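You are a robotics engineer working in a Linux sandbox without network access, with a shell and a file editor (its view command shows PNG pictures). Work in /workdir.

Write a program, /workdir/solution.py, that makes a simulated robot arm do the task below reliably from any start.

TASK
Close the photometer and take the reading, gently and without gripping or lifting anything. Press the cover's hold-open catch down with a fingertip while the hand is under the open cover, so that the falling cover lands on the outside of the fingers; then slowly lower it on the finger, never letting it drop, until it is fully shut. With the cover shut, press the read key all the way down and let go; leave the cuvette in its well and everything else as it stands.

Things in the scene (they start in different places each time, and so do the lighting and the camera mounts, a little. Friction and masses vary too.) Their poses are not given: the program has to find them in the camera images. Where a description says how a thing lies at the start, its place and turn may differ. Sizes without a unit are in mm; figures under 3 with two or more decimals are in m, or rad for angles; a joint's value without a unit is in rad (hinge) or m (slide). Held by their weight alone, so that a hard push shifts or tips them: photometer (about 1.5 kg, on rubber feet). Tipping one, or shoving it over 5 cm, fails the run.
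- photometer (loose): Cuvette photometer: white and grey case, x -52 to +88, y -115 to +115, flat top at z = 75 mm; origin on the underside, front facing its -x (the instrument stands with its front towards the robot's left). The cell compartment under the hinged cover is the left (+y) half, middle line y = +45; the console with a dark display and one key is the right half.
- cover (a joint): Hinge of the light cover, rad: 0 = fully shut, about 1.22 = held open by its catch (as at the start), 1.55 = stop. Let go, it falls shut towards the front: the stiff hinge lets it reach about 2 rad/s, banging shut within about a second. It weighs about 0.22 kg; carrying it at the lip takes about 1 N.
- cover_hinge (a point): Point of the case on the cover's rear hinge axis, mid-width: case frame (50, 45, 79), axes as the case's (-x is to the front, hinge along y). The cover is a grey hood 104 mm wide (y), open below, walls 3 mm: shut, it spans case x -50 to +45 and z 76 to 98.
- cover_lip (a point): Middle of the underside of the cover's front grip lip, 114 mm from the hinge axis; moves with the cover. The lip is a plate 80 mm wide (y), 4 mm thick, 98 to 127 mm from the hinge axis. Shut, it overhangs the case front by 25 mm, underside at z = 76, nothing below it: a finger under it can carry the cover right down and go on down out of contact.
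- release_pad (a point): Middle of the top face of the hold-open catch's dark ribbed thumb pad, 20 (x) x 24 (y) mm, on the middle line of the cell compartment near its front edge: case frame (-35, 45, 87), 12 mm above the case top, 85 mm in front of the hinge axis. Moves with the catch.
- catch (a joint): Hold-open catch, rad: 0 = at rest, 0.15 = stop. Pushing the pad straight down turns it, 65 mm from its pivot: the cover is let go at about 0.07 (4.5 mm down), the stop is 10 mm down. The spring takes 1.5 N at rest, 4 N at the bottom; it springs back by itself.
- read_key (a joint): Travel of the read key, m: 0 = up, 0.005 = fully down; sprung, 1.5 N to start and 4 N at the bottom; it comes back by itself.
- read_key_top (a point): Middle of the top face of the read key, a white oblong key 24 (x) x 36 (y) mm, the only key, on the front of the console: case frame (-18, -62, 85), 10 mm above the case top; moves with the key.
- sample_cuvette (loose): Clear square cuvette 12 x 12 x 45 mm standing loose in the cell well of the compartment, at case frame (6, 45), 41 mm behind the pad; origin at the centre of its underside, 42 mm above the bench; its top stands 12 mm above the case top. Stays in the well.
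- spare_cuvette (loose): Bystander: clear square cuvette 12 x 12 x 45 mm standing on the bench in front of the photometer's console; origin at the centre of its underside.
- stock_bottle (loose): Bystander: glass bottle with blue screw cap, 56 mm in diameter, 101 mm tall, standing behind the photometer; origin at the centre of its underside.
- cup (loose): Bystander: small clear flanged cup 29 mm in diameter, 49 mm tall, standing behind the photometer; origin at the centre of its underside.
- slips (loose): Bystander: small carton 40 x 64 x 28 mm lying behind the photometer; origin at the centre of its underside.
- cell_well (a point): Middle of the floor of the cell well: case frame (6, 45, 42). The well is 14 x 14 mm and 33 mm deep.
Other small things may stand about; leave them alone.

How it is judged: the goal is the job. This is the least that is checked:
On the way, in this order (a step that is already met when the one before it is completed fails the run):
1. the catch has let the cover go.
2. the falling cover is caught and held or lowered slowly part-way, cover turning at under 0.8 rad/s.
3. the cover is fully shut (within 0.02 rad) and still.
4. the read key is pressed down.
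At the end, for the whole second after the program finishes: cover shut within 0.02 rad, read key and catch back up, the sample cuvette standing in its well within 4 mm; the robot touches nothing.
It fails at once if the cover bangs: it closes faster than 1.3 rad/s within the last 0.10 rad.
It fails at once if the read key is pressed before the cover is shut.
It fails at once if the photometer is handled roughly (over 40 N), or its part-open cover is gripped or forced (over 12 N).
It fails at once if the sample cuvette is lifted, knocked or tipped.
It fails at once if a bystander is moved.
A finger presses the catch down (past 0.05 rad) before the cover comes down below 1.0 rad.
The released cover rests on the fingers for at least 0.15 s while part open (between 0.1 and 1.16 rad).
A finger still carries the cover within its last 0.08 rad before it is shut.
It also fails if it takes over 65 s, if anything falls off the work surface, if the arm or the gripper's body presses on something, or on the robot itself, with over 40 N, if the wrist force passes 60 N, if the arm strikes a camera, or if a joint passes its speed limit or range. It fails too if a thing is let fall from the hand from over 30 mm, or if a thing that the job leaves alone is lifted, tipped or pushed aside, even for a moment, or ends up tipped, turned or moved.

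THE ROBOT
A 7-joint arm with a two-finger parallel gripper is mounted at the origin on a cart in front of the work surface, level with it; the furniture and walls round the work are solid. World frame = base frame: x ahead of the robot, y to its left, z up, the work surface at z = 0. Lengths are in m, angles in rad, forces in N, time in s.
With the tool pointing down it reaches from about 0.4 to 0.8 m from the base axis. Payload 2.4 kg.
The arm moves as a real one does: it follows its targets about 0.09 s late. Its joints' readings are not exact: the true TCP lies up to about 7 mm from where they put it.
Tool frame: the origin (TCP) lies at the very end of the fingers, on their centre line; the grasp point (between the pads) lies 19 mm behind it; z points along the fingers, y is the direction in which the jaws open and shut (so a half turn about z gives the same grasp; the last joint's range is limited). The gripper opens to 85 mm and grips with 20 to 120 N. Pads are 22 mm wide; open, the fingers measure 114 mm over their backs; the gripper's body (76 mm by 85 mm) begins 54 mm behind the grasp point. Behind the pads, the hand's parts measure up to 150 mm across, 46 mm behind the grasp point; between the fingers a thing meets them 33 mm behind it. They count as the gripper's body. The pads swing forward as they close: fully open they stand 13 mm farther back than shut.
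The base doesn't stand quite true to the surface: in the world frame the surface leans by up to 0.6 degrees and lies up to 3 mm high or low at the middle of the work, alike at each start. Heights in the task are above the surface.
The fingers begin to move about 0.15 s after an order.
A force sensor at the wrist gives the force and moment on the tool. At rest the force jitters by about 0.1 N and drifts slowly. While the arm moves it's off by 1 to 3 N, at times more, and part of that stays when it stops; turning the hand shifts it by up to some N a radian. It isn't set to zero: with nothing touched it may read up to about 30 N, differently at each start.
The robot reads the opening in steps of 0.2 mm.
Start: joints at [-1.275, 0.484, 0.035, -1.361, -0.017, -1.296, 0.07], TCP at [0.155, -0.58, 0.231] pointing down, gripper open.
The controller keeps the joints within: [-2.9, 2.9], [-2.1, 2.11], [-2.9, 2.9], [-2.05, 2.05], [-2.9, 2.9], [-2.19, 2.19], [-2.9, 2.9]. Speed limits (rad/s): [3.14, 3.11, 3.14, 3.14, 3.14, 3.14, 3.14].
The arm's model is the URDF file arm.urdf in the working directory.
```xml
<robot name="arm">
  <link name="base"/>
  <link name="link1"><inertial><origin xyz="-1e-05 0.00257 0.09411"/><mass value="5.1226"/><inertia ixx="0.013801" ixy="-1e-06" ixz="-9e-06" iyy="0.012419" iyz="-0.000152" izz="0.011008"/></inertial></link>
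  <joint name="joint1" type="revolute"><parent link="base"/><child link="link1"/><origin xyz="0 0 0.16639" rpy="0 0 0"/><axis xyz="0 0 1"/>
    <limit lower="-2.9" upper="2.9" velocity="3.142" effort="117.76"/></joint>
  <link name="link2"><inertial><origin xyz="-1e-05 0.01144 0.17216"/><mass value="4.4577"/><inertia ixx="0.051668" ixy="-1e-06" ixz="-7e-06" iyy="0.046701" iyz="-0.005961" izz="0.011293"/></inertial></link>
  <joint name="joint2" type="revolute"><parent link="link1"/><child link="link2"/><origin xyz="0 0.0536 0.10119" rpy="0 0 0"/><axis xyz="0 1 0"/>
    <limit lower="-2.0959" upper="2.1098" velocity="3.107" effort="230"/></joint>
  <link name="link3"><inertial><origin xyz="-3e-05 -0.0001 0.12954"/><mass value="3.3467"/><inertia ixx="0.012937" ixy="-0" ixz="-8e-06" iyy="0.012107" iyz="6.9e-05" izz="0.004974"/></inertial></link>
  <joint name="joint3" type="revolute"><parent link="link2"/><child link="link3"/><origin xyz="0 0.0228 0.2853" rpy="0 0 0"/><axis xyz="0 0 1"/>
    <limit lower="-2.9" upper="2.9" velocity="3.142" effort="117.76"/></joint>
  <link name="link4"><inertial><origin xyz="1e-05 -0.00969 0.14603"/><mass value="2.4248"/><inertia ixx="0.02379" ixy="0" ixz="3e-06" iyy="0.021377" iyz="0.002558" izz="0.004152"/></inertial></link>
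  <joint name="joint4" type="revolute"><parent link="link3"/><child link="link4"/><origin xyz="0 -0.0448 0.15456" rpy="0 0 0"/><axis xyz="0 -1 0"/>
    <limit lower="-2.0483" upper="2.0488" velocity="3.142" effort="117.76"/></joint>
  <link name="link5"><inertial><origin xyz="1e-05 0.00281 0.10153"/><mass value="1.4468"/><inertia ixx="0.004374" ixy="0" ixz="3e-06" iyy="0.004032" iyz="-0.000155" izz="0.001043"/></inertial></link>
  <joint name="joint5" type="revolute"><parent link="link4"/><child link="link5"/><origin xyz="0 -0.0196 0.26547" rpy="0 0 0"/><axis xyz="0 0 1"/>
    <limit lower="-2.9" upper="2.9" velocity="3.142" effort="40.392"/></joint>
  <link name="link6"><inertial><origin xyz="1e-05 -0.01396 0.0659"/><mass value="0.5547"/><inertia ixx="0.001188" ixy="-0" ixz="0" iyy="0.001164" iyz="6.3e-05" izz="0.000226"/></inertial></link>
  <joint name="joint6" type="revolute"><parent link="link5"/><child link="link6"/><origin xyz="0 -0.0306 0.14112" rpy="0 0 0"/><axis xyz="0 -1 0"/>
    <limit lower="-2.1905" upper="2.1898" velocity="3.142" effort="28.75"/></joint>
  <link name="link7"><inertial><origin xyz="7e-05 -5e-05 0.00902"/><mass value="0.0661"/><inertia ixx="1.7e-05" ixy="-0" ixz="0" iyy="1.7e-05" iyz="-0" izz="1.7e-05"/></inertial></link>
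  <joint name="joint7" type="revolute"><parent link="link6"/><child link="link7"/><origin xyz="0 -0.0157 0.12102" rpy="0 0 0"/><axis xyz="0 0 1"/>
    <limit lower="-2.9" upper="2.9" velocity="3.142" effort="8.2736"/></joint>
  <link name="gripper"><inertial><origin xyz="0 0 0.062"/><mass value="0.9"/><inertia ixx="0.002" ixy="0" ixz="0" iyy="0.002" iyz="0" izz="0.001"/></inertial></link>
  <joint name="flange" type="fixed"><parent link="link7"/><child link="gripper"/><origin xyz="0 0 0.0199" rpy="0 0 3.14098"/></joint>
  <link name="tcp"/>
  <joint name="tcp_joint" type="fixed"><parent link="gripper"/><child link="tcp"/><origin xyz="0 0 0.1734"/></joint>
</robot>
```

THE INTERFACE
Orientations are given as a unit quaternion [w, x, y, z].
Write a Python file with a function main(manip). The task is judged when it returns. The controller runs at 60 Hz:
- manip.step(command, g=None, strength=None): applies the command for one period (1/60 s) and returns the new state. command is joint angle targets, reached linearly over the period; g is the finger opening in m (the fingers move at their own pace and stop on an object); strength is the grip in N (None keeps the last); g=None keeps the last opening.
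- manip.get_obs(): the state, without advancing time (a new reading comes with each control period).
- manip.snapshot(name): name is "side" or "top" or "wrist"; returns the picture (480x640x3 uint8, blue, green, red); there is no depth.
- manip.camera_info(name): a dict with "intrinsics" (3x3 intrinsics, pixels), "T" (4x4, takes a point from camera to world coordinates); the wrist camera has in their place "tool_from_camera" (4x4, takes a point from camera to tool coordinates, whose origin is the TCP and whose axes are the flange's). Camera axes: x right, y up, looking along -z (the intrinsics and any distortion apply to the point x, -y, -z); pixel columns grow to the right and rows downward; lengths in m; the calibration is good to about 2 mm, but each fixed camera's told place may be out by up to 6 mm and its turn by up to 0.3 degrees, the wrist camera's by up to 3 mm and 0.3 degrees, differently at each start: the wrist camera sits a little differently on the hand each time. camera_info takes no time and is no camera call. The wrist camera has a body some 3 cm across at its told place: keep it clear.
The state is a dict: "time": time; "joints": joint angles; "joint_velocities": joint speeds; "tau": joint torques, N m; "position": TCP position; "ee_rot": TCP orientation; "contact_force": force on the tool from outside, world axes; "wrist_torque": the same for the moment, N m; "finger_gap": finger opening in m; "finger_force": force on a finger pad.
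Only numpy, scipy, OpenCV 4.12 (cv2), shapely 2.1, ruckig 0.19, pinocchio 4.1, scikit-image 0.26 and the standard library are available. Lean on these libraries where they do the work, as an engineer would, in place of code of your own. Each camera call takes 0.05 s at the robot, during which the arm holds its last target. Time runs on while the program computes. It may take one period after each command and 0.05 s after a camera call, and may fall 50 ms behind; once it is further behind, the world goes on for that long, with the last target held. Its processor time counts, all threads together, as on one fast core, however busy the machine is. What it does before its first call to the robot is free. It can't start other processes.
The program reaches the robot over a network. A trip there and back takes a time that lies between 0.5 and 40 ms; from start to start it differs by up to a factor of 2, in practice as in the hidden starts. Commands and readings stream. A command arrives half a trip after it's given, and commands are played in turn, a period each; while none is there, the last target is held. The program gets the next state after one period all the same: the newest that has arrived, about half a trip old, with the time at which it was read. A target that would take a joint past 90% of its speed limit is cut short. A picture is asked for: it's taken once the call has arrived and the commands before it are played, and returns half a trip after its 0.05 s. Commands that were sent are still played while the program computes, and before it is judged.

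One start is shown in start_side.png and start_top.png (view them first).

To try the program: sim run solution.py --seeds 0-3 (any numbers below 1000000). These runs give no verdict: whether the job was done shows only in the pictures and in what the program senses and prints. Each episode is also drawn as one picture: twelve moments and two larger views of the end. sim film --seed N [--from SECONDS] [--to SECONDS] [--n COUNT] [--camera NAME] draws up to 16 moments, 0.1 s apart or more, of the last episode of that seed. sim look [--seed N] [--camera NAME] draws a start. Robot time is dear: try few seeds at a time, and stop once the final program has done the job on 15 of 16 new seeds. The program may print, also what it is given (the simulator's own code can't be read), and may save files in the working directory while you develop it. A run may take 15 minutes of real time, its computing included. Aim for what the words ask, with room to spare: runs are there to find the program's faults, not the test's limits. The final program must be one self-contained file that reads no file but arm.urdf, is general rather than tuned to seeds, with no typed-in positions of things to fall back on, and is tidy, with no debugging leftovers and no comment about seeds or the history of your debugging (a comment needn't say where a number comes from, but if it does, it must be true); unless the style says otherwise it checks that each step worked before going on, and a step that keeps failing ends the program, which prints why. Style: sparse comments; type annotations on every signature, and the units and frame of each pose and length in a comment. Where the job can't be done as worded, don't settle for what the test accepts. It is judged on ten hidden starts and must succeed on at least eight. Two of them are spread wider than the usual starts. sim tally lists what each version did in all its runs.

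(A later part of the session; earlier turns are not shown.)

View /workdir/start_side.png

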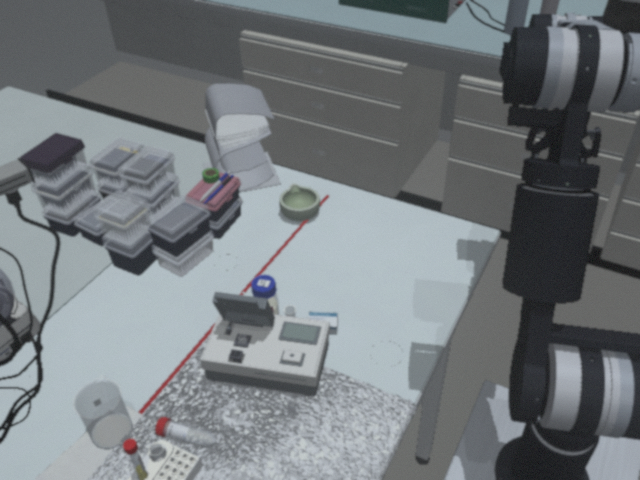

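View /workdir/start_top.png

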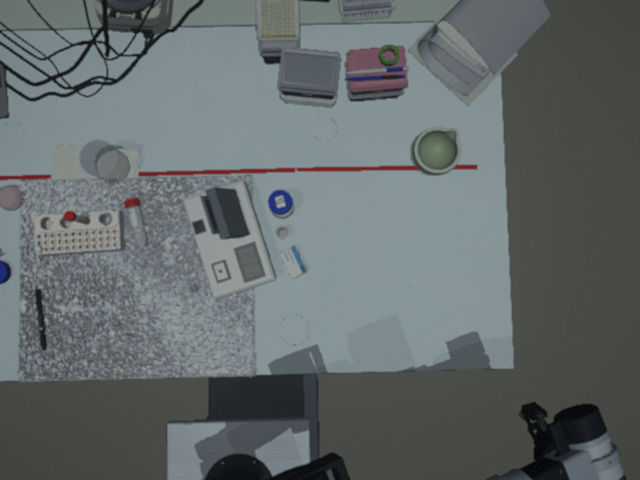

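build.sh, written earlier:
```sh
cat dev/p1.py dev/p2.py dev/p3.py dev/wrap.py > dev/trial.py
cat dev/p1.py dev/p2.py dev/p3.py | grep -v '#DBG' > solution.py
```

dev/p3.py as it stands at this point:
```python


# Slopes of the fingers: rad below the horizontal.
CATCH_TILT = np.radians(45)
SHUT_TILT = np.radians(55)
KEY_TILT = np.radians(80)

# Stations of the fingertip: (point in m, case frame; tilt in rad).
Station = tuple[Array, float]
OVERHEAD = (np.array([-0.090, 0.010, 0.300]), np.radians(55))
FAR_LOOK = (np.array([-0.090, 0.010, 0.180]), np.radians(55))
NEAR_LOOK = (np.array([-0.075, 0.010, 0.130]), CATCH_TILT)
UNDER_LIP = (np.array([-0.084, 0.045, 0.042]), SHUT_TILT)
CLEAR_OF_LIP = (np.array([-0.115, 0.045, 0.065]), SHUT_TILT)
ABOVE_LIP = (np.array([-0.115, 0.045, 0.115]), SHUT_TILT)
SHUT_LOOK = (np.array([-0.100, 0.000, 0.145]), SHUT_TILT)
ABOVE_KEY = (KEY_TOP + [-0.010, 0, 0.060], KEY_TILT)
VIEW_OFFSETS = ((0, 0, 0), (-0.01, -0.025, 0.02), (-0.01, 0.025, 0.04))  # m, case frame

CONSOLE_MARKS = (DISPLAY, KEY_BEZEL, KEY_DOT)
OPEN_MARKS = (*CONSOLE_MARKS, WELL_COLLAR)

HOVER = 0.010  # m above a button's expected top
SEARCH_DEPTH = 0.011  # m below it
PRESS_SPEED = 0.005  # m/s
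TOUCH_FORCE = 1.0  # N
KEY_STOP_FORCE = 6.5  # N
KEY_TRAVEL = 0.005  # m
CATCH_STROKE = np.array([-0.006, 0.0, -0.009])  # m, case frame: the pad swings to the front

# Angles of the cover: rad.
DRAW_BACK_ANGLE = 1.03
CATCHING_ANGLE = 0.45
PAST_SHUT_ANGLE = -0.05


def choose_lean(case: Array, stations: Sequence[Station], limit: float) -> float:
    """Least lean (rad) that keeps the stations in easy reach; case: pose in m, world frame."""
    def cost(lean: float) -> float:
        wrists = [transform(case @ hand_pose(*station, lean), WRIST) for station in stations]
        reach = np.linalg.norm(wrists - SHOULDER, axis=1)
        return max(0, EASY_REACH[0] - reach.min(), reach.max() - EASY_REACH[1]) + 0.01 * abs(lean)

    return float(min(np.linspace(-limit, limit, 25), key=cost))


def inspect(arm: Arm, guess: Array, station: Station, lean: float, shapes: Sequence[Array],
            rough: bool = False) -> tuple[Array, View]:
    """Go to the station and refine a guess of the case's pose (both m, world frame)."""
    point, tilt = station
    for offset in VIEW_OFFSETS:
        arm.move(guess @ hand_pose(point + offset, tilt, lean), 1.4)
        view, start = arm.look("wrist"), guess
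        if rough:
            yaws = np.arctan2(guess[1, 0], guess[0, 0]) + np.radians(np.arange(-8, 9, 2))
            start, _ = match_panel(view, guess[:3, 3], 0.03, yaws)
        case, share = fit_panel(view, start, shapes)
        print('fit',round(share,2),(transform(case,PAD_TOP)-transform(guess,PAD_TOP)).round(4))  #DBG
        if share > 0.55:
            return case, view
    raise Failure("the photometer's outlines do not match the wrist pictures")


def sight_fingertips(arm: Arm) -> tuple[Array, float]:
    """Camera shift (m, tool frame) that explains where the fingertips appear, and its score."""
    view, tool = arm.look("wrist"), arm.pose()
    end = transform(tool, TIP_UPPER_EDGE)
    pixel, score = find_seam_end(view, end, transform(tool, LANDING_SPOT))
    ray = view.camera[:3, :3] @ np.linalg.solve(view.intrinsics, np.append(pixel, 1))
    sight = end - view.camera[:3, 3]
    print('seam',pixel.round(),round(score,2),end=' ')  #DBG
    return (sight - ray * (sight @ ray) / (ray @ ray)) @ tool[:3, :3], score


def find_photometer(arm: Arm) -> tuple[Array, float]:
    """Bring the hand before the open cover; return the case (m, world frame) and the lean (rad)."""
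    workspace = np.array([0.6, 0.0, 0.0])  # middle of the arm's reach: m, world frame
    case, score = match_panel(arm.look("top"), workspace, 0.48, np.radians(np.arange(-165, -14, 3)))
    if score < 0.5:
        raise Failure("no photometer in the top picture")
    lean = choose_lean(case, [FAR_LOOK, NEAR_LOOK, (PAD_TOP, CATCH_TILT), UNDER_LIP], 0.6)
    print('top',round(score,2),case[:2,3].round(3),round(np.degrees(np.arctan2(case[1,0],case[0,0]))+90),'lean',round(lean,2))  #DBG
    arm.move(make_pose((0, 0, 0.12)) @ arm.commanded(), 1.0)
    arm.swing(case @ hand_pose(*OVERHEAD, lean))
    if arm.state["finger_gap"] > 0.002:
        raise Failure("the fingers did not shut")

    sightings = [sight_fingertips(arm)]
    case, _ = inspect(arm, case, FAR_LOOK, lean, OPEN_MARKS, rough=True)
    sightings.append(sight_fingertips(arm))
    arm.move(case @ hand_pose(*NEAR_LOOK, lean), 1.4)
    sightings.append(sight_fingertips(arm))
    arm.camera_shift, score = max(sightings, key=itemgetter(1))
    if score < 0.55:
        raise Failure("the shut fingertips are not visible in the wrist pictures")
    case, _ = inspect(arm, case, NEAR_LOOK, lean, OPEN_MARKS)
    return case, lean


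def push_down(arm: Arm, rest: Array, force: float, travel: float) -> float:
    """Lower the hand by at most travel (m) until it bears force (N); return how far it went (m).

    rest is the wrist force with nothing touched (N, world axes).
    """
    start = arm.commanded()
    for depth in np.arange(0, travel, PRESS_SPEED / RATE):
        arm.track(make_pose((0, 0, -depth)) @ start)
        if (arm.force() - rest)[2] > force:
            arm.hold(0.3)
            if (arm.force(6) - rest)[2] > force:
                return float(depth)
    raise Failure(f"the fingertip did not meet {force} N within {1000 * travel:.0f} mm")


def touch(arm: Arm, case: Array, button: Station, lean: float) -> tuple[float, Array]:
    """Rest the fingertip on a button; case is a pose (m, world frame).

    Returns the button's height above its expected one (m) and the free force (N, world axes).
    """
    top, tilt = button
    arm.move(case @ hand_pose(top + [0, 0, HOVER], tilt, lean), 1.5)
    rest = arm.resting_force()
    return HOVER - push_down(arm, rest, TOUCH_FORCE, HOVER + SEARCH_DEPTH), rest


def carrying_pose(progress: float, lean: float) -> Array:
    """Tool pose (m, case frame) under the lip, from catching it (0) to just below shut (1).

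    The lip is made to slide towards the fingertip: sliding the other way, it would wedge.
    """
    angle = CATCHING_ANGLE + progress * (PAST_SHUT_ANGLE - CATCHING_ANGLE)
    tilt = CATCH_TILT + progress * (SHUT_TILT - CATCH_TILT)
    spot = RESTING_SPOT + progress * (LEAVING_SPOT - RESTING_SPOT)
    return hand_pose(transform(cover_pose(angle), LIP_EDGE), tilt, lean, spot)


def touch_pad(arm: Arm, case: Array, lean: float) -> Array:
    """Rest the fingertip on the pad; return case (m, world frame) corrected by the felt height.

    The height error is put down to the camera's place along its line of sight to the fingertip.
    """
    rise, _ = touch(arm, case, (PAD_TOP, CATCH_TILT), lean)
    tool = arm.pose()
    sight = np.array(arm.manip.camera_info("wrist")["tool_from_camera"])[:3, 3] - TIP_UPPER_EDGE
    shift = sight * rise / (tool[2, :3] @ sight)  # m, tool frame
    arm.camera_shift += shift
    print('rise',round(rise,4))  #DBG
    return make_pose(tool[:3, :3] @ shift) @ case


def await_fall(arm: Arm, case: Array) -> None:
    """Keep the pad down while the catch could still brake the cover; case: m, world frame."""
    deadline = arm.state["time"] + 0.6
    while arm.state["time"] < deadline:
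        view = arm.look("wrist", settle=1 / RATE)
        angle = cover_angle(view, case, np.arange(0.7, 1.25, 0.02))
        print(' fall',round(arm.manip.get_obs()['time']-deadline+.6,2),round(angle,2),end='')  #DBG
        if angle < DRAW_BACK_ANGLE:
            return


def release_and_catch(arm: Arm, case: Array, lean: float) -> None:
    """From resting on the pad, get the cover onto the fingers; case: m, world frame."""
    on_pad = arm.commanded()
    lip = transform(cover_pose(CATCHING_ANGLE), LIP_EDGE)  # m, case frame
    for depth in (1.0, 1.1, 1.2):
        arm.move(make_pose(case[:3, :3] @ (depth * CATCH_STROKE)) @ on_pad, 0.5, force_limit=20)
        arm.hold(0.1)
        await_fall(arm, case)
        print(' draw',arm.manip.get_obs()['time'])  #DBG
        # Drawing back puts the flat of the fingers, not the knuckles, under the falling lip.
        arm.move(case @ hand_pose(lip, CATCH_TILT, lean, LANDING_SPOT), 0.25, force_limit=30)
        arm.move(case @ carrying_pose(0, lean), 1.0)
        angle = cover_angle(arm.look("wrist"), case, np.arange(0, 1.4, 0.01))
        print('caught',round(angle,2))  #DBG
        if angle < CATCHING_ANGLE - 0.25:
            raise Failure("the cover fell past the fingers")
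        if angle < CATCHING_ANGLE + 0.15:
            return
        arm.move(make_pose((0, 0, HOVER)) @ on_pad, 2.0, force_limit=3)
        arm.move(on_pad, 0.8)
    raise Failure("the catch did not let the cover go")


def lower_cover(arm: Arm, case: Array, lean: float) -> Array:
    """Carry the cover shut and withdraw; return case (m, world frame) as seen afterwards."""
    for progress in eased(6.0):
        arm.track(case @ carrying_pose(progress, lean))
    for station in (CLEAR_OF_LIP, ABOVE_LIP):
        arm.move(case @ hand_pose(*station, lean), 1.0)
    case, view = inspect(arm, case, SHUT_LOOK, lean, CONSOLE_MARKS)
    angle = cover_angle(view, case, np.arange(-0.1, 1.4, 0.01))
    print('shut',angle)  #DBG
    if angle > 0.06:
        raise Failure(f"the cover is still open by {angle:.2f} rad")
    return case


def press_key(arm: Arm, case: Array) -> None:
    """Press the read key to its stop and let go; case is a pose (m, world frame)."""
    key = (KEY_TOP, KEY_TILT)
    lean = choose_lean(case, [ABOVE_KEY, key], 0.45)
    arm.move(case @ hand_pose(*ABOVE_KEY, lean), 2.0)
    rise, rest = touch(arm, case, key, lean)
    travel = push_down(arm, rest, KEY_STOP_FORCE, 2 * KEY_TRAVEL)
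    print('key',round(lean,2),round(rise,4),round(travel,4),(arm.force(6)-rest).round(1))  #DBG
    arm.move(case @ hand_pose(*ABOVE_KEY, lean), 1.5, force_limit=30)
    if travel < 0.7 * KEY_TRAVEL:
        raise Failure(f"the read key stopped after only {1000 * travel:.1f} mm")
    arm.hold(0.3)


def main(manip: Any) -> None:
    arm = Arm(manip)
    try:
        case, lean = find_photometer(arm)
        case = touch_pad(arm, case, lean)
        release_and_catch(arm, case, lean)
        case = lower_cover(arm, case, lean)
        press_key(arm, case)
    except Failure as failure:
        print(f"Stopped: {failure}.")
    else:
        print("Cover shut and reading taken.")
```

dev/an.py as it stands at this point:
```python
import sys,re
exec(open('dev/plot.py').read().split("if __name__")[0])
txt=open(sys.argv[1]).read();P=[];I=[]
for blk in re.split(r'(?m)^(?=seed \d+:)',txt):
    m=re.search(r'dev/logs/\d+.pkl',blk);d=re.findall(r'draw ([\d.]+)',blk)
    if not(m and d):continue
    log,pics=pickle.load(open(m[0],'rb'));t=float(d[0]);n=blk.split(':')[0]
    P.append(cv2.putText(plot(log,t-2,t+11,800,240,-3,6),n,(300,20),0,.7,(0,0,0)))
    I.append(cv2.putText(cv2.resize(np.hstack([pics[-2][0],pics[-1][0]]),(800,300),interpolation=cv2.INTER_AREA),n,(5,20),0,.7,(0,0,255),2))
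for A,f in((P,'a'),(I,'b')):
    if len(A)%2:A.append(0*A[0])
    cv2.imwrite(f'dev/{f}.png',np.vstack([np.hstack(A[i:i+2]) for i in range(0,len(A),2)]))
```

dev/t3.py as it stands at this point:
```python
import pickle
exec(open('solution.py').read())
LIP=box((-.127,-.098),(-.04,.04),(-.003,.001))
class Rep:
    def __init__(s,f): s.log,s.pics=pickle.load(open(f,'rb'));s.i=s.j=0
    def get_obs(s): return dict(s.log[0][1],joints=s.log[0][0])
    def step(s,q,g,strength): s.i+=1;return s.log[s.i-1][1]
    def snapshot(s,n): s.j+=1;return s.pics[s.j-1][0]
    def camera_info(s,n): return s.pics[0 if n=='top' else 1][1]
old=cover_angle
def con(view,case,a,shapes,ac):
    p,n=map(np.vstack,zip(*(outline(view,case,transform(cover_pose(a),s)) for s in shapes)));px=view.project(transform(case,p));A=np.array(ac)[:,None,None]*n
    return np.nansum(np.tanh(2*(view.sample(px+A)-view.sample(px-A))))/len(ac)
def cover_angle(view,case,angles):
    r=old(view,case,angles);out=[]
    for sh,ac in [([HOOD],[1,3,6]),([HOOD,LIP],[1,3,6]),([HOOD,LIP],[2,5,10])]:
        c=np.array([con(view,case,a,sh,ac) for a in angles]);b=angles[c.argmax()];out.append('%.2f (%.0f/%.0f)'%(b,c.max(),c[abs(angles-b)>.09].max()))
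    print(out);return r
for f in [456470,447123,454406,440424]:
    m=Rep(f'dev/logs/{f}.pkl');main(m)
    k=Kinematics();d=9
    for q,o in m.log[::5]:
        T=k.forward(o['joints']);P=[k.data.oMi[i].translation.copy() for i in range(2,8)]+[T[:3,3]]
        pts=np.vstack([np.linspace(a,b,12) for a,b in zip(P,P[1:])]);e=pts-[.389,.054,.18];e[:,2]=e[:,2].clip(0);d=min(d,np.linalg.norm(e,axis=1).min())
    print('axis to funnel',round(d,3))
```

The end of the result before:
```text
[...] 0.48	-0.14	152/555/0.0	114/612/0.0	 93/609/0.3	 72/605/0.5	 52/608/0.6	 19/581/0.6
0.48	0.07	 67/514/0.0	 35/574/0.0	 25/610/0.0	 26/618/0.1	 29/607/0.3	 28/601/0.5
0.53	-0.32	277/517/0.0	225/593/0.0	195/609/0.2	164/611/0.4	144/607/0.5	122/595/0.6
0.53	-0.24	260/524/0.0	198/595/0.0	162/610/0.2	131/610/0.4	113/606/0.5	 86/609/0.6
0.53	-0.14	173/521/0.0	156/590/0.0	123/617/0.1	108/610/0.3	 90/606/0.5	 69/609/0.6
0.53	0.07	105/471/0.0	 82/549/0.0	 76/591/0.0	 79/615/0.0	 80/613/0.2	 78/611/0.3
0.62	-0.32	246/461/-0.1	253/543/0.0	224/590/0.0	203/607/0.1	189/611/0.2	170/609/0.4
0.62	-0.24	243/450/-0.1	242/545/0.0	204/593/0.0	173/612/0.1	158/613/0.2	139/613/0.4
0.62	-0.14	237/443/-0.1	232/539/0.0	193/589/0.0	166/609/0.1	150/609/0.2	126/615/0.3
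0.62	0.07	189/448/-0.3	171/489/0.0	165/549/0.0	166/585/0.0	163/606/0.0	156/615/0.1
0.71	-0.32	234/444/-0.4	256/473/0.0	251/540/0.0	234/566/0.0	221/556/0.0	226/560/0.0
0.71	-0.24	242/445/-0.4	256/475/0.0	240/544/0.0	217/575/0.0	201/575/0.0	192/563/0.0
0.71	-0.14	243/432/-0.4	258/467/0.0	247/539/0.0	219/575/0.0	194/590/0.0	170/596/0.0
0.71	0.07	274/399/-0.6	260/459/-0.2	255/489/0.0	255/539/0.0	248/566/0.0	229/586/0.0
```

```bash
cd /workdir; sim run dev/trial.py --seeds 44,21 | tee dev/o.txt; python3 dev/an.py dev/o.txt; python3 -c "
import cv2,numpy as np
cv2.imwrite('dev/a.png',np.vstack([cv2.imread('dev/a.png'),cv2.imread('dev/b.png')]))"
```

View /workdir/dev/a.png

```bash
cd /workdir; sed -n '195,$p' solution.py; awk 'length>101' solution.py
```

```text
seed 44: ran (40.32 s, 1.53 s of it while the program computed)
  peaks (forces smoothed over 0.04 s; joint_speed as a share of its limit): {'wrist_N': 9.68, 'joint_speed': 0.31}
  printed:
    dev/logs/456470.pkl
    top 0.81 [ 0.445 -0.242] 45 lean 0.6
    seam [371. 293.] 0.93 fit 0.83 [-0.0046  0.0006  0.0015]
    seam [371. 293.] 0.93 seam [371. 293.] 0.91 fit 0.85 [ 0.0006 -0.0029  0.0025]
    rise -0.0041
     fall 0.08 1.12 fall 0.16 1.08 fall 0.24 1.04 fall 0.32 1.0 draw 18.0
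    caught 0.49
    fit 0.91 [-0.0004 -0.0001  0.0002]
    shut 0.00999999999999994
    key 0.45 0.0021 0.0057 [-0.2  2.7  9.2]
    Cover shut and reading taken.
seed 21: ran (45.41 s, 1.48 s of it while the program computed)
  peaks (forces smoothed over 0.04 s; joint_speed as a share of its limit): {'wrist_N': 9.69, 'joint_speed': 0.3}
  printed:
    dev/logs/453371.pkl
    top 0.72 [ 0.5  -0.17] 21 lean 0.25
    seam [377. 285.] 0.89 fit 0.88 [-0.0038 -0.0105  0.004 ]
    seam [377. 286.] 0.83 seam [378. 288.] 0.93 fit 0.87 [ 0.001  -0.0006  0.0007]
    rise -0.0037
     fall 0.08 1.14 fall 0.17 1.1 fall 0.24 1.02 draw 17.8833
    caught 0.91
     fall 0.08 0.7 draw 23.1333
    caught 0.37
    fit 0.94 [-0.0003  0.0003 -0.0002]
    shut 0.019999999999999934
    key 0.22 0.0023 0.0057 [-1.7 -0.4  9.7]
    Cover shut and reading taken.
seed 21 drawn, picture: /workdir/pics/film_24_21.png
seed 44 drawn, picture: /workdir/pics/film_24_44.png
2 run
```

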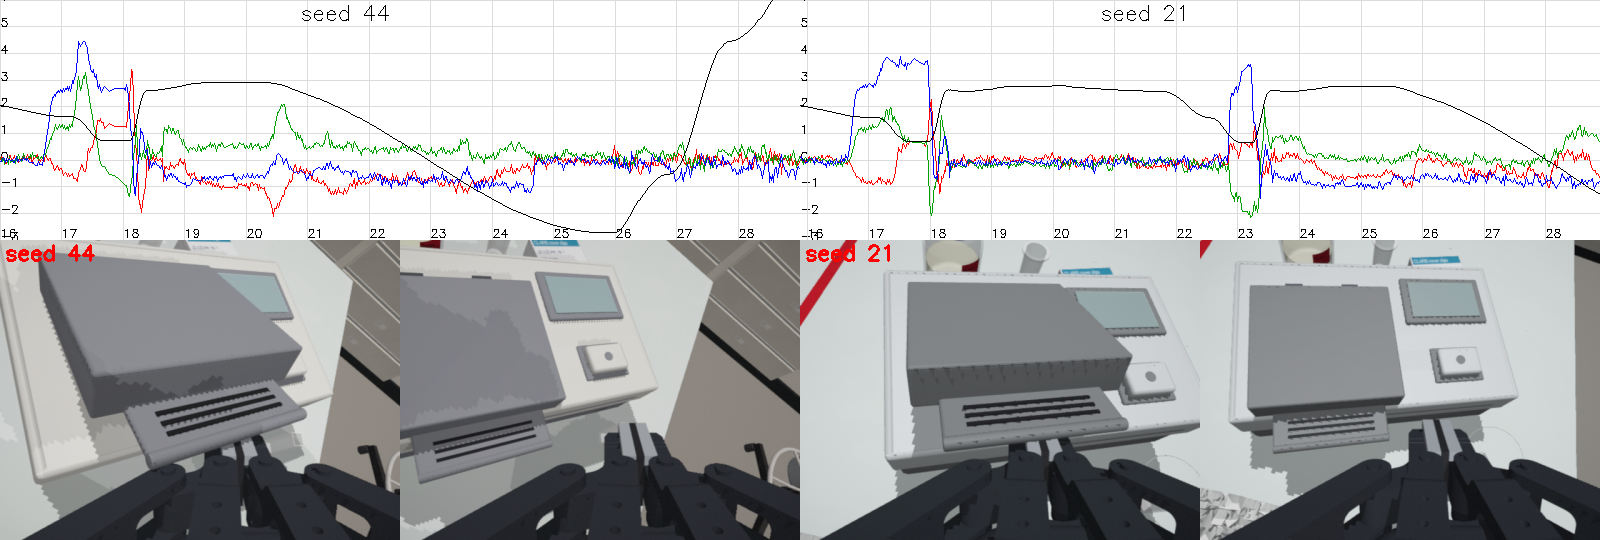

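```text
    """Of the hinge angles (rad), the one that fits best; case is a pose (m, world frame)."""
    def contrast(angle: float) -> float:
        points, normals = outlines(view, case, transform(cover_pose(angle), np.array([HOOD, LIP])))
        pixels = view.project(transform(case, points))
        across = np.array([2, 5, 10])[:, None, None] * normals  # px
        rises = view.sample(pixels + across) - view.sample(pixels - across)
        return float(np.nansum(np.tanh(2 * rises)))

    return float(max(angles, key=contrast))


def find_seam_end(view: View, end: Array, root: Array) -> tuple[Array, float]:
    """Pixel where the dark seam between the shut pads ends, and how well it matches.

    end and root are where the seam's end and a point further up it are expected (m, world frame).
    """
    half, reach = 12, 24  # px
    expected = view.project(end)
    run = view.project(root) - expected
    column, row = np.meshgrid(*2 * [np.arange(-half, half + 1)])
    seam = np.clip(5 - np.abs(column - row * run[0] / run[1]), 0, 1) * np.clip(row + 0.5, 0, 1)
    window = np.dstack(np.meshgrid(*2 * [np.arange(-half - reach, half + reach + 1)]))
    scores = cv2.matchTemplate(view.sample(expected + window), -seam.astype(np.float32),
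                               cv2.TM_CCOEFF_NORMED)
    _, score, _, place = cv2.minMaxLoc(scores)
    return expected + place - reach, score


RATE = 60  # Hz
JOINT_LIMITS = np.array([2.9, 2.1, 2.9, 2.05, 2.9, 2.19, 2.9]) - 0.04  # rad, either way
MAX_JOINT_SPEED = 2.0  # rad/s
SHOULDER = np.array([0.0, 0.0, 0.268])  # m, world frame
WRIST = np.array([0.0, 0.0, -0.314])  # m, tool frame
EASY_REACH = (0.50, 0.78)  # m, from shoulder to wrist

# Places on the shut fingers: m, tool frame. The camera's side (+x) is kept uppermost.
TIP_UPPER_EDGE = np.array([0.011, 0.0, 0.0])
TIP_LOWER_EDGE = np.array([-0.011, 0.0, 0.0])
TIP_HALF_WIDTH = 0.007
LANDING_SPOT = np.array([0.011, 0.0, -0.027])
RESTING_SPOT = np.array([0.011, 0.0, -0.024])
LEAVING_SPOT = np.array([0.011, 0.0, -0.016])


def hand_pose(point: Array, tilt: float, lean: float, spot: Optional[Array] = None) -> Array:
    """Tool pose (m, case frame) that puts spot (m, tool frame) on point (m, case frame).

    The fingers' upper side slopes down towards the back of the case by tilt (rad), and in that
    plane the hand leans to the case's +y by lean (rad). The default spot is the tip's lowest part.
    """
    tilt = max(tilt, np.pi / 4 + 0.35 * lean)  # a leaning hand stands steeper to keep the wrist high
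    if spot is None:
        spot = TIP_LOWER_EDGE - [0, TIP_HALF_WIDTH * np.clip(lean / 0.4, -1, 1), 0]
    cos, sin = np.cos(tilt), np.sin(tilt)
    pose = make_pose((0, 0, 0), (-lean, 0, 0))
    pose[:3, :3] = np.array([[sin, 0, cos], [0, -1, 0], [cos, 0, -sin]]) @ pose[:3, :3]
    pose[:3, 3] = point - pose[:3, :3] @ spot
    return pose


def eased(duration: float) -> Array:
    """Smooth progress from 0 to 1, one value per control period of the duration (s)."""
    return (1 - np.cos(np.linspace(0, np.pi, round(duration * RATE) + 1)[1:])) / 2


class Kinematics:
    def __init__(self) -> None:
        self.model = pin.buildModelFromUrdf("arm.urdf")
        self.data = self.model.createData()
        self.tcp = self.model.getFrameId("tcp")

    def forward(self, joints: Array) -> Array:
        """Tool pose (m, world frame)."""
        pin.framesForwardKinematics(self.model, self.data, joints)
        return self.data.oMf[self.tcp].homogeneous.copy()

    def error(self, joints: Array, goal: Array) -> Array:
        """Shift (m) and turn (rad) from the tool to goal, all in the world frame."""
        pose = self.forward(joints)
        return np.append(goal[:3, 3] - pose[:3, 3], pin.log3(goal[:3, :3] @ pose[:3, :3].T))

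    def nearest(self, goal: Array, joints: Array) -> Array:
        """Joint angles near the given ones that reach goal (m, world frame)."""
        for _ in range(50):
            error = self.error(joints, goal)
            if np.linalg.norm(error) < 1e-6:
                return joints
            jacobian = pin.computeFrameJacobian(self.model, self.data, joints, self.tcp,
                                                pin.LOCAL_WORLD_ALIGNED)
            freedom = np.clip((JOINT_LIMITS - np.abs(joints)) / 0.05, 0.01, 1)
            weighted = jacobian * freedom
            step = weighted.T @ np.linalg.solve(weighted @ jacobian.T + 1e-6 * np.eye(6), error)
            joints = np.clip(joints + step, -JOINT_LIMITS, JOINT_LIMITS)
        raise Failure("the arm cannot reach the pose it needs")

    def elbow_up(self, goal: Array) -> Array:
        """Joint angles with the elbow high that reach goal (m, world frame)."""
        posture = np.array([np.arctan2(goal[1, 3], goal[0, 3]), 0.4, 0, -1.5, -0.7, -1.0, 1.5])
        weights = np.array([0, 0, 0.01, 0, 0.004, 0.004, 0.005])

        def residuals(joints: Array) -> Array:
            return np.append(self.error(joints, goal), weights * (joints - posture))

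        bounds = (0.03 - JOINT_LIMITS, JOINT_LIMITS - 0.03)
        return self.nearest(goal, least_squares(residuals, posture, bounds=bounds).x)


class Arm:
    def __init__(self, manip: Any) -> None:
        self.kinematics = Kinematics()
        self.manip = manip
        self.state = manip.get_obs()
        self.target = np.array(self.state["joints"])
        self.forces = deque([self.state["contact_force"]], maxlen=RATE)
        self.camera_shift = np.zeros(3)  # correction to the wrist camera's place: m, tool frame

    def step(self, joints: Array) -> None:
        if np.abs(joints - self.target).max() * RATE > MAX_JOINT_SPEED:
            raise Failure("the path would turn a joint too fast")
        self.target = joints
        self.state = self.manip.step(joints, g=0.0, strength=20)
        self.forces.append(self.state["contact_force"])

    def hold(self, duration: float) -> None:
        for _ in range(round(duration * RATE)):
            self.step(self.target)

    def force(self, periods: int = 3) -> Array:
        """Mean of the latest wrist force readings (N, world axes)."""
        return np.mean(list(self.forces)[-periods:], axis=0)

    def resting_force(self) -> Array:
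        """Wrist force (N, world axes) once the arm has settled."""
        self.hold(0.6)
        return self.force(15)

    def pose(self) -> Array:
        """Measured tool pose (m, world frame)."""
        return self.kinematics.forward(np.array(self.state["joints"]))

    def commanded(self) -> Array:
        """Last commanded tool pose (m, world frame)."""
        return self.kinematics.forward(self.target)

    def track(self, goal: Array) -> None:
        """Command the tool pose goal (m, world frame) for one period."""
        self.step(self.kinematics.nearest(goal, self.target))

    def swing(self, goal: Array) -> None:
        """Move in joint space to the tool pose goal (m, world frame)."""
        start = self.target
        change = self.kinematics.elbow_up(goal) - start
        for share in eased(1.0 + np.abs(change).max()):
            self.step(start + share * change)

    def move(self, goal: Array, duration: float, force_limit: float = 12.0) -> None:
        """Move in a straight line to the tool pose goal (m, world frame)."""
        start, rest = self.commanded(), self.force()
        error = self.kinematics.error(self.target, goal)
        for share in eased(duration):
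            pose = start.copy()
            pose[:3, 3] += share * error[:3]
            pose[:3, :3] = pin.exp3(share * error[3:]) @ start[:3, :3]
            self.track(pose)
            if np.linalg.norm(self.force() - rest) > force_limit:
                raise Failure("the hand met something unexpected")

    def look(self, camera: str, settle: float = 0.4) -> View:
        self.hold(settle)
        mount = self.pose() @ make_pose(self.camera_shift)
        return make_view(self.manip.snapshot(camera), self.manip.camera_info(camera), mount)


# Slopes of the fingers: rad below the horizontal.
CATCH_TILT = np.radians(45)
SHUT_TILT = np.radians(55)
KEY_TILT = np.radians(80)

# Stations of the fingertip: (point in m, case frame; tilt in rad).
Station = tuple[Array, float]
OVERHEAD = (np.array([-0.090, 0.010, 0.300]), np.radians(55))
FAR_LOOK = (np.array([-0.090, 0.010, 0.180]), np.radians(55))
NEAR_LOOK = (np.array([-0.075, 0.010, 0.130]), CATCH_TILT)
UNDER_LIP = (np.array([-0.084, 0.045, 0.042]), SHUT_TILT)
CLEAR_OF_LIP = (np.array([-0.115, 0.045, 0.065]), SHUT_TILT)
ABOVE_LIP = (np.array([-0.115, 0.045, 0.115]), SHUT_TILT)
SHUT_LOOK = (np.array([-0.100, 0.000, 0.145]), SHUT_TILT)
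ABOVE_KEY = (KEY_TOP + [-0.010, 0, 0.060], KEY_TILT)
VIEW_OFFSETS = ((0, 0, 0), (-0.01, -0.025, 0.02), (-0.01, 0.025, 0.04))  # m, case frame

CONSOLE_MARKS = (DISPLAY, KEY_BEZEL, KEY_DOT)
OPEN_MARKS = (*CONSOLE_MARKS, WELL_COLLAR)

HOVER = 0.010  # m above a button's expected top
SEARCH_DEPTH = 0.011  # m below it
PRESS_SPEED = 0.005  # m/s
TOUCH_FORCE = 1.0  # N
KEY_STOP_FORCE = 6.5  # N
KEY_TRAVEL = 0.005  # m
CATCH_STROKE = np.array([-0.006, 0.0, -0.009])  # m, case frame: the pad swings to the front

# Angles of the cover: rad.
DRAW_BACK_ANGLE = 1.03
CATCHING_ANGLE = 0.45
PAST_SHUT_ANGLE = -0.05


def choose_lean(case: Array, stations: Sequence[Station], limit: float) -> float:
    """Least lean (rad) that keeps the stations in easy reach; case: pose in m, world frame."""
    def cost(lean: float) -> float:
        wrists = [transform(case @ hand_pose(*station, lean), WRIST) for station in stations]
        reach = np.linalg.norm(wrists - SHOULDER, axis=1)
        return max(0, EASY_REACH[0] - reach.min(), reach.max() - EASY_REACH[1]) + 0.01 * abs(lean)

    return float(min(np.linspace(-limit, limit, 25), key=cost))


def inspect(arm: Arm, guess: Array, station: Station, lean: float, shapes: Sequence[Array],
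            rough: bool = False) -> tuple[Array, View]:
    """Go to the station and refine a guess of the case's pose (both m, world frame)."""
    point, tilt = station
    for offset in VIEW_OFFSETS:
        arm.move(guess @ hand_pose(point + offset, tilt, lean), 1.4)
        view, start = arm.look("wrist"), guess
        if rough:
            yaws = np.arctan2(guess[1, 0], guess[0, 0]) + np.radians(np.arange(-8, 9, 2))
            start, _ = match_panel(view, guess[:3, 3], 0.03, yaws)
        case, share = fit_panel(view, start, shapes)
        if share > 0.55:
            return case, view
    raise Failure("the photometer's outlines do not match the wrist pictures")


def sight_fingertips(arm: Arm) -> tuple[Array, float]:
    """Camera shift (m, tool frame) that explains where the fingertips appear, and its score."""
    view, tool = arm.look("wrist"), arm.pose()
    end = transform(tool, TIP_UPPER_EDGE)
    pixel, score = find_seam_end(view, end, transform(tool, LANDING_SPOT))
    ray = view.camera[:3, :3] @ np.linalg.solve(view.intrinsics, np.append(pixel, 1))
    sight = end - view.camera[:3, 3]
    return (sight - ray * (sight @ ray) / (ray @ ray)) @ tool[:3, :3], score


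def find_photometer(arm: Arm) -> tuple[Array, float]:
    """Bring the hand before the open cover; return the case (m, world frame) and the lean (rad)."""
    workspace = np.array([0.6, 0.0, 0.0])  # middle of the arm's reach: m, world frame
    case, score = match_panel(arm.look("top"), workspace, 0.48, np.radians(np.arange(-165, -14, 3)))
    if score < 0.5:
        raise Failure("no photometer in the top picture")
    lean = choose_lean(case, [FAR_LOOK, NEAR_LOOK, (PAD_TOP, CATCH_TILT), UNDER_LIP], 0.6)
    arm.move(make_pose((0, 0, 0.12)) @ arm.commanded(), 1.0)
    arm.swing(case @ hand_pose(*OVERHEAD, lean))
    if arm.state["finger_gap"] > 0.002:
        raise Failure("the fingers did not shut")

    sightings = [sight_fingertips(arm)]
    case, _ = inspect(arm, case, FAR_LOOK, lean, OPEN_MARKS, rough=True)
    sightings.append(sight_fingertips(arm))
    arm.move(case @ hand_pose(*NEAR_LOOK, lean), 1.4)
    sightings.append(sight_fingertips(arm))
    arm.camera_shift, score = max(sightings, key=itemgetter(1))
    if score < 0.55:
        raise Failure("the shut fingertips are not visible in the wrist pictures")
    case, _ = inspect(arm, case, NEAR_LOOK, lean, OPEN_MARKS)
    return case, lean


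def push_down(arm: Arm, rest: Array, force: float, travel: float) -> float:
    """Lower the hand by at most travel (m) until it bears force (N); return how far it went (m).

    rest is the wrist force with nothing touched (N, world axes).
    """
    start = arm.commanded()
    for depth in np.arange(0, travel, PRESS_SPEED / RATE):
        arm.track(make_pose((0, 0, -depth)) @ start)
        if (arm.force() - rest)[2] > force:
            arm.hold(0.3)
            if (arm.force(6) - rest)[2] > force:
                return float(depth)
    raise Failure(f"the fingertip did not meet {force} N within {1000 * travel:.0f} mm")


def touch(arm: Arm, case: Array, button: Station, lean: float) -> tuple[float, Array]:
    """Rest the fingertip on a button; case is a pose (m, world frame).

    Returns the button's height above its expected one (m) and the free force (N, world axes).
    """
    top, tilt = button
    arm.move(case @ hand_pose(top + [0, 0, HOVER], tilt, lean), 1.5)
    rest = arm.resting_force()
    return HOVER - push_down(arm, rest, TOUCH_FORCE, HOVER + SEARCH_DEPTH), rest


def carrying_pose(progress: float, lean: float) -> Array:
    """Tool pose (m, case frame) under the lip, from catching it (0) to just below shut (1).

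    The lip is made to slide towards the fingertip: sliding the other way, it would wedge.
    """
    angle = CATCHING_ANGLE + progress * (PAST_SHUT_ANGLE - CATCHING_ANGLE)
    tilt = CATCH_TILT + progress * (SHUT_TILT - CATCH_TILT)
    spot = RESTING_SPOT + progress * (LEAVING_SPOT - RESTING_SPOT)
    return hand_pose(transform(cover_pose(angle), LIP_EDGE), tilt, lean, spot)


def touch_pad(arm: Arm, case: Array, lean: float) -> Array:
    """Rest the fingertip on the pad; return case (m, world frame) corrected by the felt height.

    The height error is put down to the camera's place along its line of sight to the fingertip.
    """
    rise, _ = touch(arm, case, (PAD_TOP, CATCH_TILT), lean)
    tool = arm.pose()
    sight = np.array(arm.manip.camera_info("wrist")["tool_from_camera"])[:3, 3] - TIP_UPPER_EDGE
    shift = sight * rise / (tool[2, :3] @ sight)  # m, tool frame
    arm.camera_shift += shift
    return make_pose(tool[:3, :3] @ shift) @ case


def await_fall(arm: Arm, case: Array) -> None:
    """Keep the pad down while the catch could still brake the cover; case: m, world frame."""
    deadline = arm.state["time"] + 0.6
    while arm.state["time"] < deadline:
        view = arm.look("wrist", settle=1 / RATE)
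        angle = cover_angle(view, case, np.arange(0.7, 1.25, 0.02))
        if angle < DRAW_BACK_ANGLE:
            return


def release_and_catch(arm: Arm, case: Array, lean: float) -> None:
    """From resting on the pad, get the cover onto the fingers; case: m, world frame."""
    on_pad = arm.commanded()
    lip = transform(cover_pose(CATCHING_ANGLE), LIP_EDGE)  # m, case frame
    for depth in (1.0, 1.1, 1.2):
        arm.move(make_pose(case[:3, :3] @ (depth * CATCH_STROKE)) @ on_pad, 0.5, force_limit=20)
        arm.hold(0.1)
        await_fall(arm, case)
        # Drawing back puts the flat of the fingers, not the knuckles, under the falling lip.
        arm.move(case @ hand_pose(lip, CATCH_TILT, lean, LANDING_SPOT), 0.25, force_limit=30)
        arm.move(case @ carrying_pose(0, lean), 1.0)
        angle = cover_angle(arm.look("wrist"), case, np.arange(0, 1.4, 0.01))
        if angle < CATCHING_ANGLE - 0.25:
            raise Failure("the cover fell past the fingers")
        if angle < CATCHING_ANGLE + 0.15:
            return
        arm.move(make_pose((0, 0, HOVER)) @ on_pad, 2.0, force_limit=3)
        arm.move(on_pad, 0.8)
    raise Failure("the catch did not let the cover go")


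def lower_cover(arm: Arm, case: Array, lean: float) -> Array:
    """Carry the cover shut and withdraw; return case (m, world frame) as seen afterwards."""
    for progress in eased(6.0):
        arm.track(case @ carrying_pose(progress, lean))
    for station in (CLEAR_OF_LIP, ABOVE_LIP):
        arm.move(case @ hand_pose(*station, lean), 1.0)
    case, view = inspect(arm, case, SHUT_LOOK, lean, CONSOLE_MARKS)
    angle = cover_angle(view, case, np.arange(-0.1, 1.4, 0.01))
    if angle > 0.06:
        raise Failure(f"the cover is still open by {angle:.2f} rad")
    return case


def press_key(arm: Arm, case: Array) -> None:
    """Press the read key to its stop and let go; case is a pose (m, world frame)."""
    key = (KEY_TOP, KEY_TILT)
    lean = choose_lean(case, [ABOVE_KEY, key], 0.45)
    arm.move(case @ hand_pose(*ABOVE_KEY, lean), 2.0)
    rise, rest = touch(arm, case, key, lean)
    travel = push_down(arm, rest, KEY_STOP_FORCE, 2 * KEY_TRAVEL)
    arm.move(case @ hand_pose(*ABOVE_KEY, lean), 1.5, force_limit=30)
    if travel < 0.7 * KEY_TRAVEL:
        raise Failure(f"the read key stopped after only {1000 * travel:.1f} mm")
    arm.hold(0.3)


def main(manip: Any) -> None:
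    arm = Arm(manip)
    try:
        case, lean = find_photometer(arm)
        case = touch_pad(arm, case, lean)
        release_and_catch(arm, case, lean)
        case = lower_cover(arm, case, lean)
        press_key(arm, case)
    except Failure as failure:
        print(f"Stopped: {failure}.")
    else:
        print("Cover shut and reading taken.")
```

```bash
cd /workdir; python3 - <<'E'
s=open('dev/p2.py').read()
s=s.replace("    tilt = max(tilt, np.pi / 4 + 0.35 * lean)  # a leaning hand stands steeper to keep the wrist high","    # A leaning hand stands steeper, to keep the wrist high.\n    tilt = max(tilt, np.pi / 4 + 0.35 * lean)")
s=s.replace('''        mount = self.pose() @ make_pose(self.camera_shift)
        return make_view(self.manip.snapshot(camera), self''','''        picture = self.manip.snapshot(camera)
        self.state = self.manip.get_obs()
        mount = self.pose() @ make_pose(self.camera_shift)
        return make_view(picture, self''')
open('dev/p2.py','w').write(s)
s=open('dev/p3.py').read()
s=s.replace("DRAW_BACK_ANGLE = 1.03","OPEN_ANGLE = 1.22\nDRAW_BACK_ANGLE = 0.99").replace("settle=1 / RATE","settle=0")
s=s.replace('''    for depth in (1.0''','''    angle = OPEN_ANGLE
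    for depth in (1.0''').replace('''        arm.hold(0.1)
        await_fall(arm, case)''','''        if angle > DRAW_BACK_ANGLE:
            await_fall(arm, case)''').replace('''    deadline = arm''','''    arm.hold(0.1)
    deadline = arm''')
s=s.replace("CATCHING_ANGLE - 0.25","CATCHING_ANGLE - 0.3").replace("CATCHING_ANGLE + 0.15","CATCHING_ANGLE + 0.3")
s=s.replace("    rise, rest = touch(arm, case, key","    _, rest = touch(arm, case, key").replace("round(lean,2),round(rise,4),round(travel","round(lean,2),round(_,4),round(travel")
s=s.replace('''CATCHING_ANGLE + 0.3:
            return
''','''CATCHING_ANGLE + 0.3:
            print(f"The cover rests on the fingers at {angle:.2f} rad.")
            return
        print(f"The catch still holds the cover at {angle:.2f} rad.")
''').replace('''rad")
    return case


def press_key''','''rad")
    print("The cover is shut.")
    return case


def press_key''').replace('''    arm.hold(0.3)


def main''','''    arm.hold(0.3)
    print(f"The read key went {1000 * travel:.1f} mm down to its stop and was let go.")


def main''').replace('''    else:
        print("Cover shut and reading taken.")
''','')
open('dev/p3.py','w').write(s)
E
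sh dev/build.sh; sim run dev/trial.py --seeds 21,100,101,102 | tee dev/o.txt; python3 dev/an.py dev/o.txt; python3 - <<'E'
import re
exec(open('dev/plot.py').read().split("if __name__")[0])
P=[]
for f,t in re.findall(r'(?s)(dev/logs/\d+.pkl).*?draw ([\d.]+)',open('dev/o.txt').read()):
    P.append(plot(pickle.load(open(f,'rb'))[0],float(t)-1.8,float(t)+1,400,240,-3,6))
cv2.imwrite('dev/a.png',np.vstack([cv2.imread('dev/a.png'),np.hstack(P)]))
E
```

View /workdir/dev/a.png

```text
seed 21: ran (40.34 s, 1.49 s of it while the program computed)
  peaks (forces smoothed over 0.04 s; joint_speed as a share of its limit): {'wrist_N': 9.36, 'joint_speed': 0.3}
  printed:
    dev/logs/453371.pkl
    top 0.72 [ 0.5  -0.17] 21 lean 0.25
    seam [377. 285.] 0.89 fit 0.87 [-0.0038 -0.0105  0.004 ]
    seam [377. 286.] 0.83 seam [378. 288.] 0.93 fit 0.87 [ 0.001  -0.0006  0.0007]
    rise -0.0037
     fall 0.07 1.14 fall 0.13 1.12 fall 0.19 1.08 fall 0.26 1.02 fall 0.32 1.0 fall 0.38 0.96 draw 18.075
    caught 0.37
    The cover rests on the fingers at 0.37 rad.
    fit 0.94 [-0.0003  0.0002 -0.0002]
    shut 0.019999999999999934
    The cover is shut.
    key 0.22 0.0023 0.0057 [-1.4 -0.6  9.4]
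    The read key went 5.7 mm down to its stop and was let go.
seed 100: ran (40.15 s, 1.48 s of it while the program computed)
  peaks (forces smoothed over 0.04 s; joint_speed as a share of its limit): {'wrist_N': 9.5, 'joint_speed': 0.31}
  printed:
    dev/logs/423152.pkl
    top 0.77 [ 0.63 -0.11] 6 lean 0.0
    seam [376. 296.] 0.83 fit 0.95 [0.0023 0.0078 0.0028]
    seam [376. 296.] 0.83 seam [376. 296.] 0.88 fit 0.88 [ 0.0004 -0.0033  0.0019]
    rise -0.0033
     fall 0.06 1.14 fall 0.12 1.1 fall 0.19 1.06 fall 0.25 1.02 fall 0.32 0.98 draw 18.1167
    caught 0.43
    The cover rests on the fingers at 0.43 rad.
    fit 0.97 [-0.0004  0.0003 -0.0008]
    shut 0.029999999999999943
    The cover is shut.
    key -0.0 0.0031 0.0055 [-2.4 -1.1  9.1]
    The read key went 5.5 mm down to its stop and was let go.
seed 101: ran (40.33 s, 1.47 s of it while the program computed)
  peaks (forces smoothed over 0.04 s; joint_speed as a share of its limit): {'wrist_N': 8.8, 'joint_speed': 0.31}
  printed:
    dev/logs/434780.pkl
    top 0.73 [ 0.62  -0.178] -3 lean 0.0
    seam [378. 295.] 0.91 fit 0.92 [-0.0002  0.0001  0.0034]
    seam [378. 295.] 0.92 seam [378. 295.] 0.93 fit 0.86 [ 0.0006 -0.0028  0.002 ]
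    rise -0.0042
     fall 0.07 1.14 fall 0.12 1.12 fall 0.18 1.1 fall 0.24 1.06 fall 0.31 1.02 fall 0.37 0.98 draw 18.275
    caught 0.46
    The cover rests on the fingers at 0.46 rad.
    fit 0.97 [-0.0001  0.0003 -0.0009]
    shut 0.019999999999999934
    The cover is shut.
    key -0.0 0.0031 0.0054 [-2.3 -1.1  8.4]
    The read key went 5.4 mm down to its stop and was let go.
seed 102: ran (39.97 s, 1.46 s of it while the program computed)
  peaks (forces smoothed over 0.04 s; joint_speed as a share of its limit): {'wrist_N': 9.48, 'joint_speed': 0.32}
  printed:
    dev/logs/460625.pkl
    top 0.81 [ 0.5   -0.222] -12 lean 0.0
    seam [375. 283.] 0.87 fit 0.95 [-0.0069 -0.0109  0.0015]
    seam [375. 283.] 0.87 seam [375. 283.] 0.89 fit 0.89 [-0.0001  0.0005  0.0012]
    rise -0.0018
     fall 0.07 1.12 fall 0.12 1.08 fall 0.19 1.04 fall 0.25 1.0 fall 0.32 0.94 draw 17.8917
    caught 0.43
    The cover rests on the fingers at 0.43 rad.
    fit 0.96 [-0.0001  0.0004 -0.0008]
    shut 0.029999999999999943
    The cover is shut.
    key 0.08 0.0031 0.0055 [-1.2  0.9  9.5]
    The read key went 5.5 mm down to its stop and was let go.
seed 21 drawn, picture: /workdir/pics/film_28_21.png
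seed 100 drawn, picture: /workdir/pics/film_28_100.png
seed 101 drawn, picture: /workdir/pics/film_28_101.png
seed 102 drawn, picture: /workdir/pics/film_28_102.png
4 run
```

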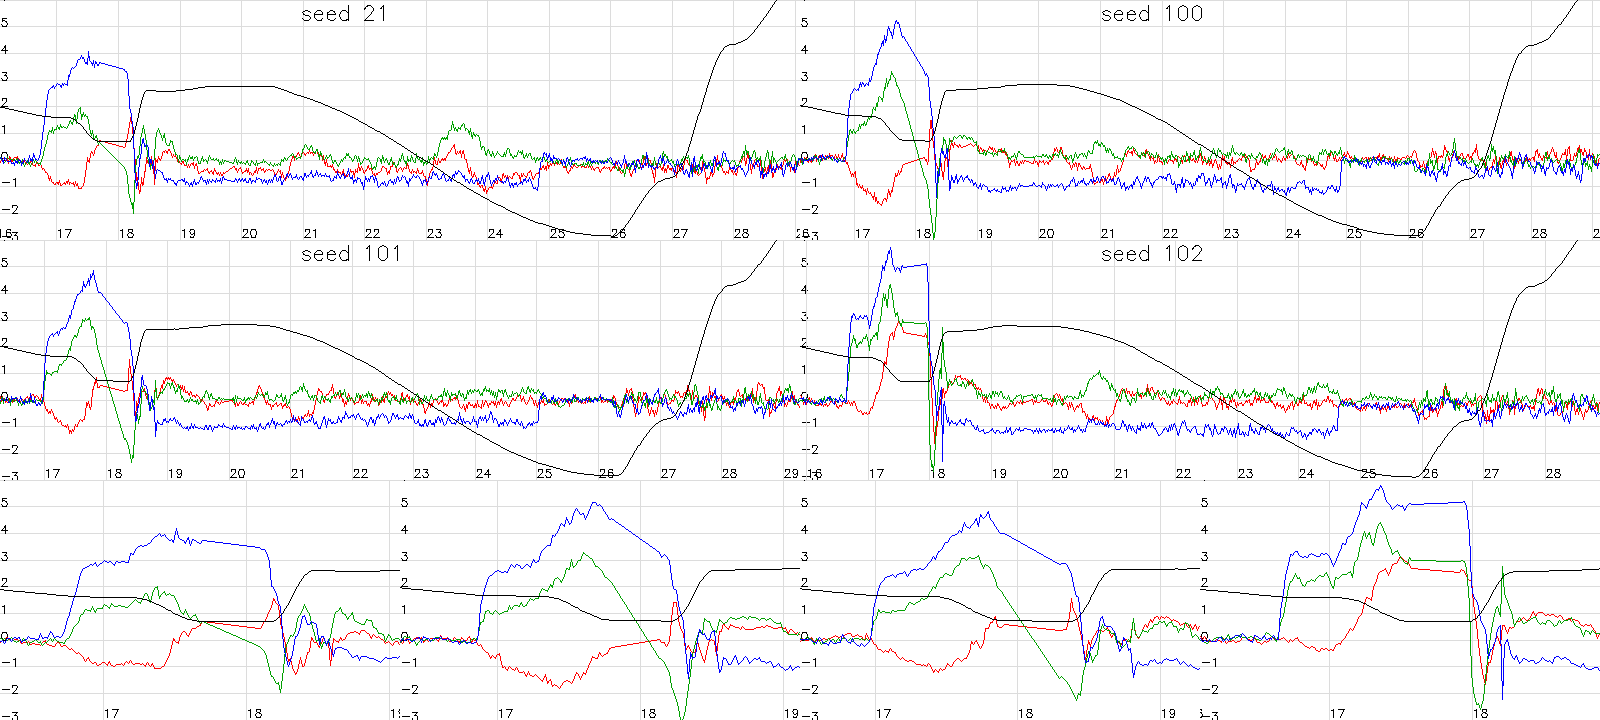

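```bash
cd /workdir; cat > dev/t3.py <<'E'
import pickle
exec(open('solution.py').read())
class Rep:
    def __init__(s,f): s.log,s.pics=pickle.load(open(f,'rb'));s.i=s.j=0
    def get_obs(s): return s.pics[s.j-1][2] if s.j else dict(s.log[0][1],joints=s.log[0][0])
    def step(s,q,g,strength): s.i+=1;return s.log[s.i-1][1]
    def snapshot(s,n): s.j+=1;return s.pics[s.j-1][0]
    def camera_info(s,n): return s.pics[0 if n=='top' else 1][1]
old=cover_angle
def con(view,case,a,shapes,ac):
    p,n=outlines(view,case,transform(cover_pose(a),np.array(shapes)));px=view.project(transform(case,p));A=np.array(ac)[:,None,None]*n
    return np.nansum(np.tanh(2*(view.sample(px+A)-view.sample(px-A))))/len(ac)
def cover_angle(view,case,angles):
    if angles[0]<0: print(['%.2f'%max(angles,key=lambda a:con(view,case,a,sh,ac)) for sh,ac in [([HOOD],[1]),([HOOD],[1,3,6]),([HOOD],[2,5,10]),([HOOD,LIP],[2,5,10])]])
    return old(view,case,angles)
for f in [453371,423152,434780,460625]: main(Rep(f'dev/logs/{f}.pkl'))
E
python3 dev/t3.py | grep '\['
```

```text
['0.02', '0.01', '0.01', '0.02']
['0.01', '0.01', '0.02', '0.03']
['-0.00', '-0.00', '-0.00', '0.02']
['0.01', '0.01', '0.02', '0.03']
```

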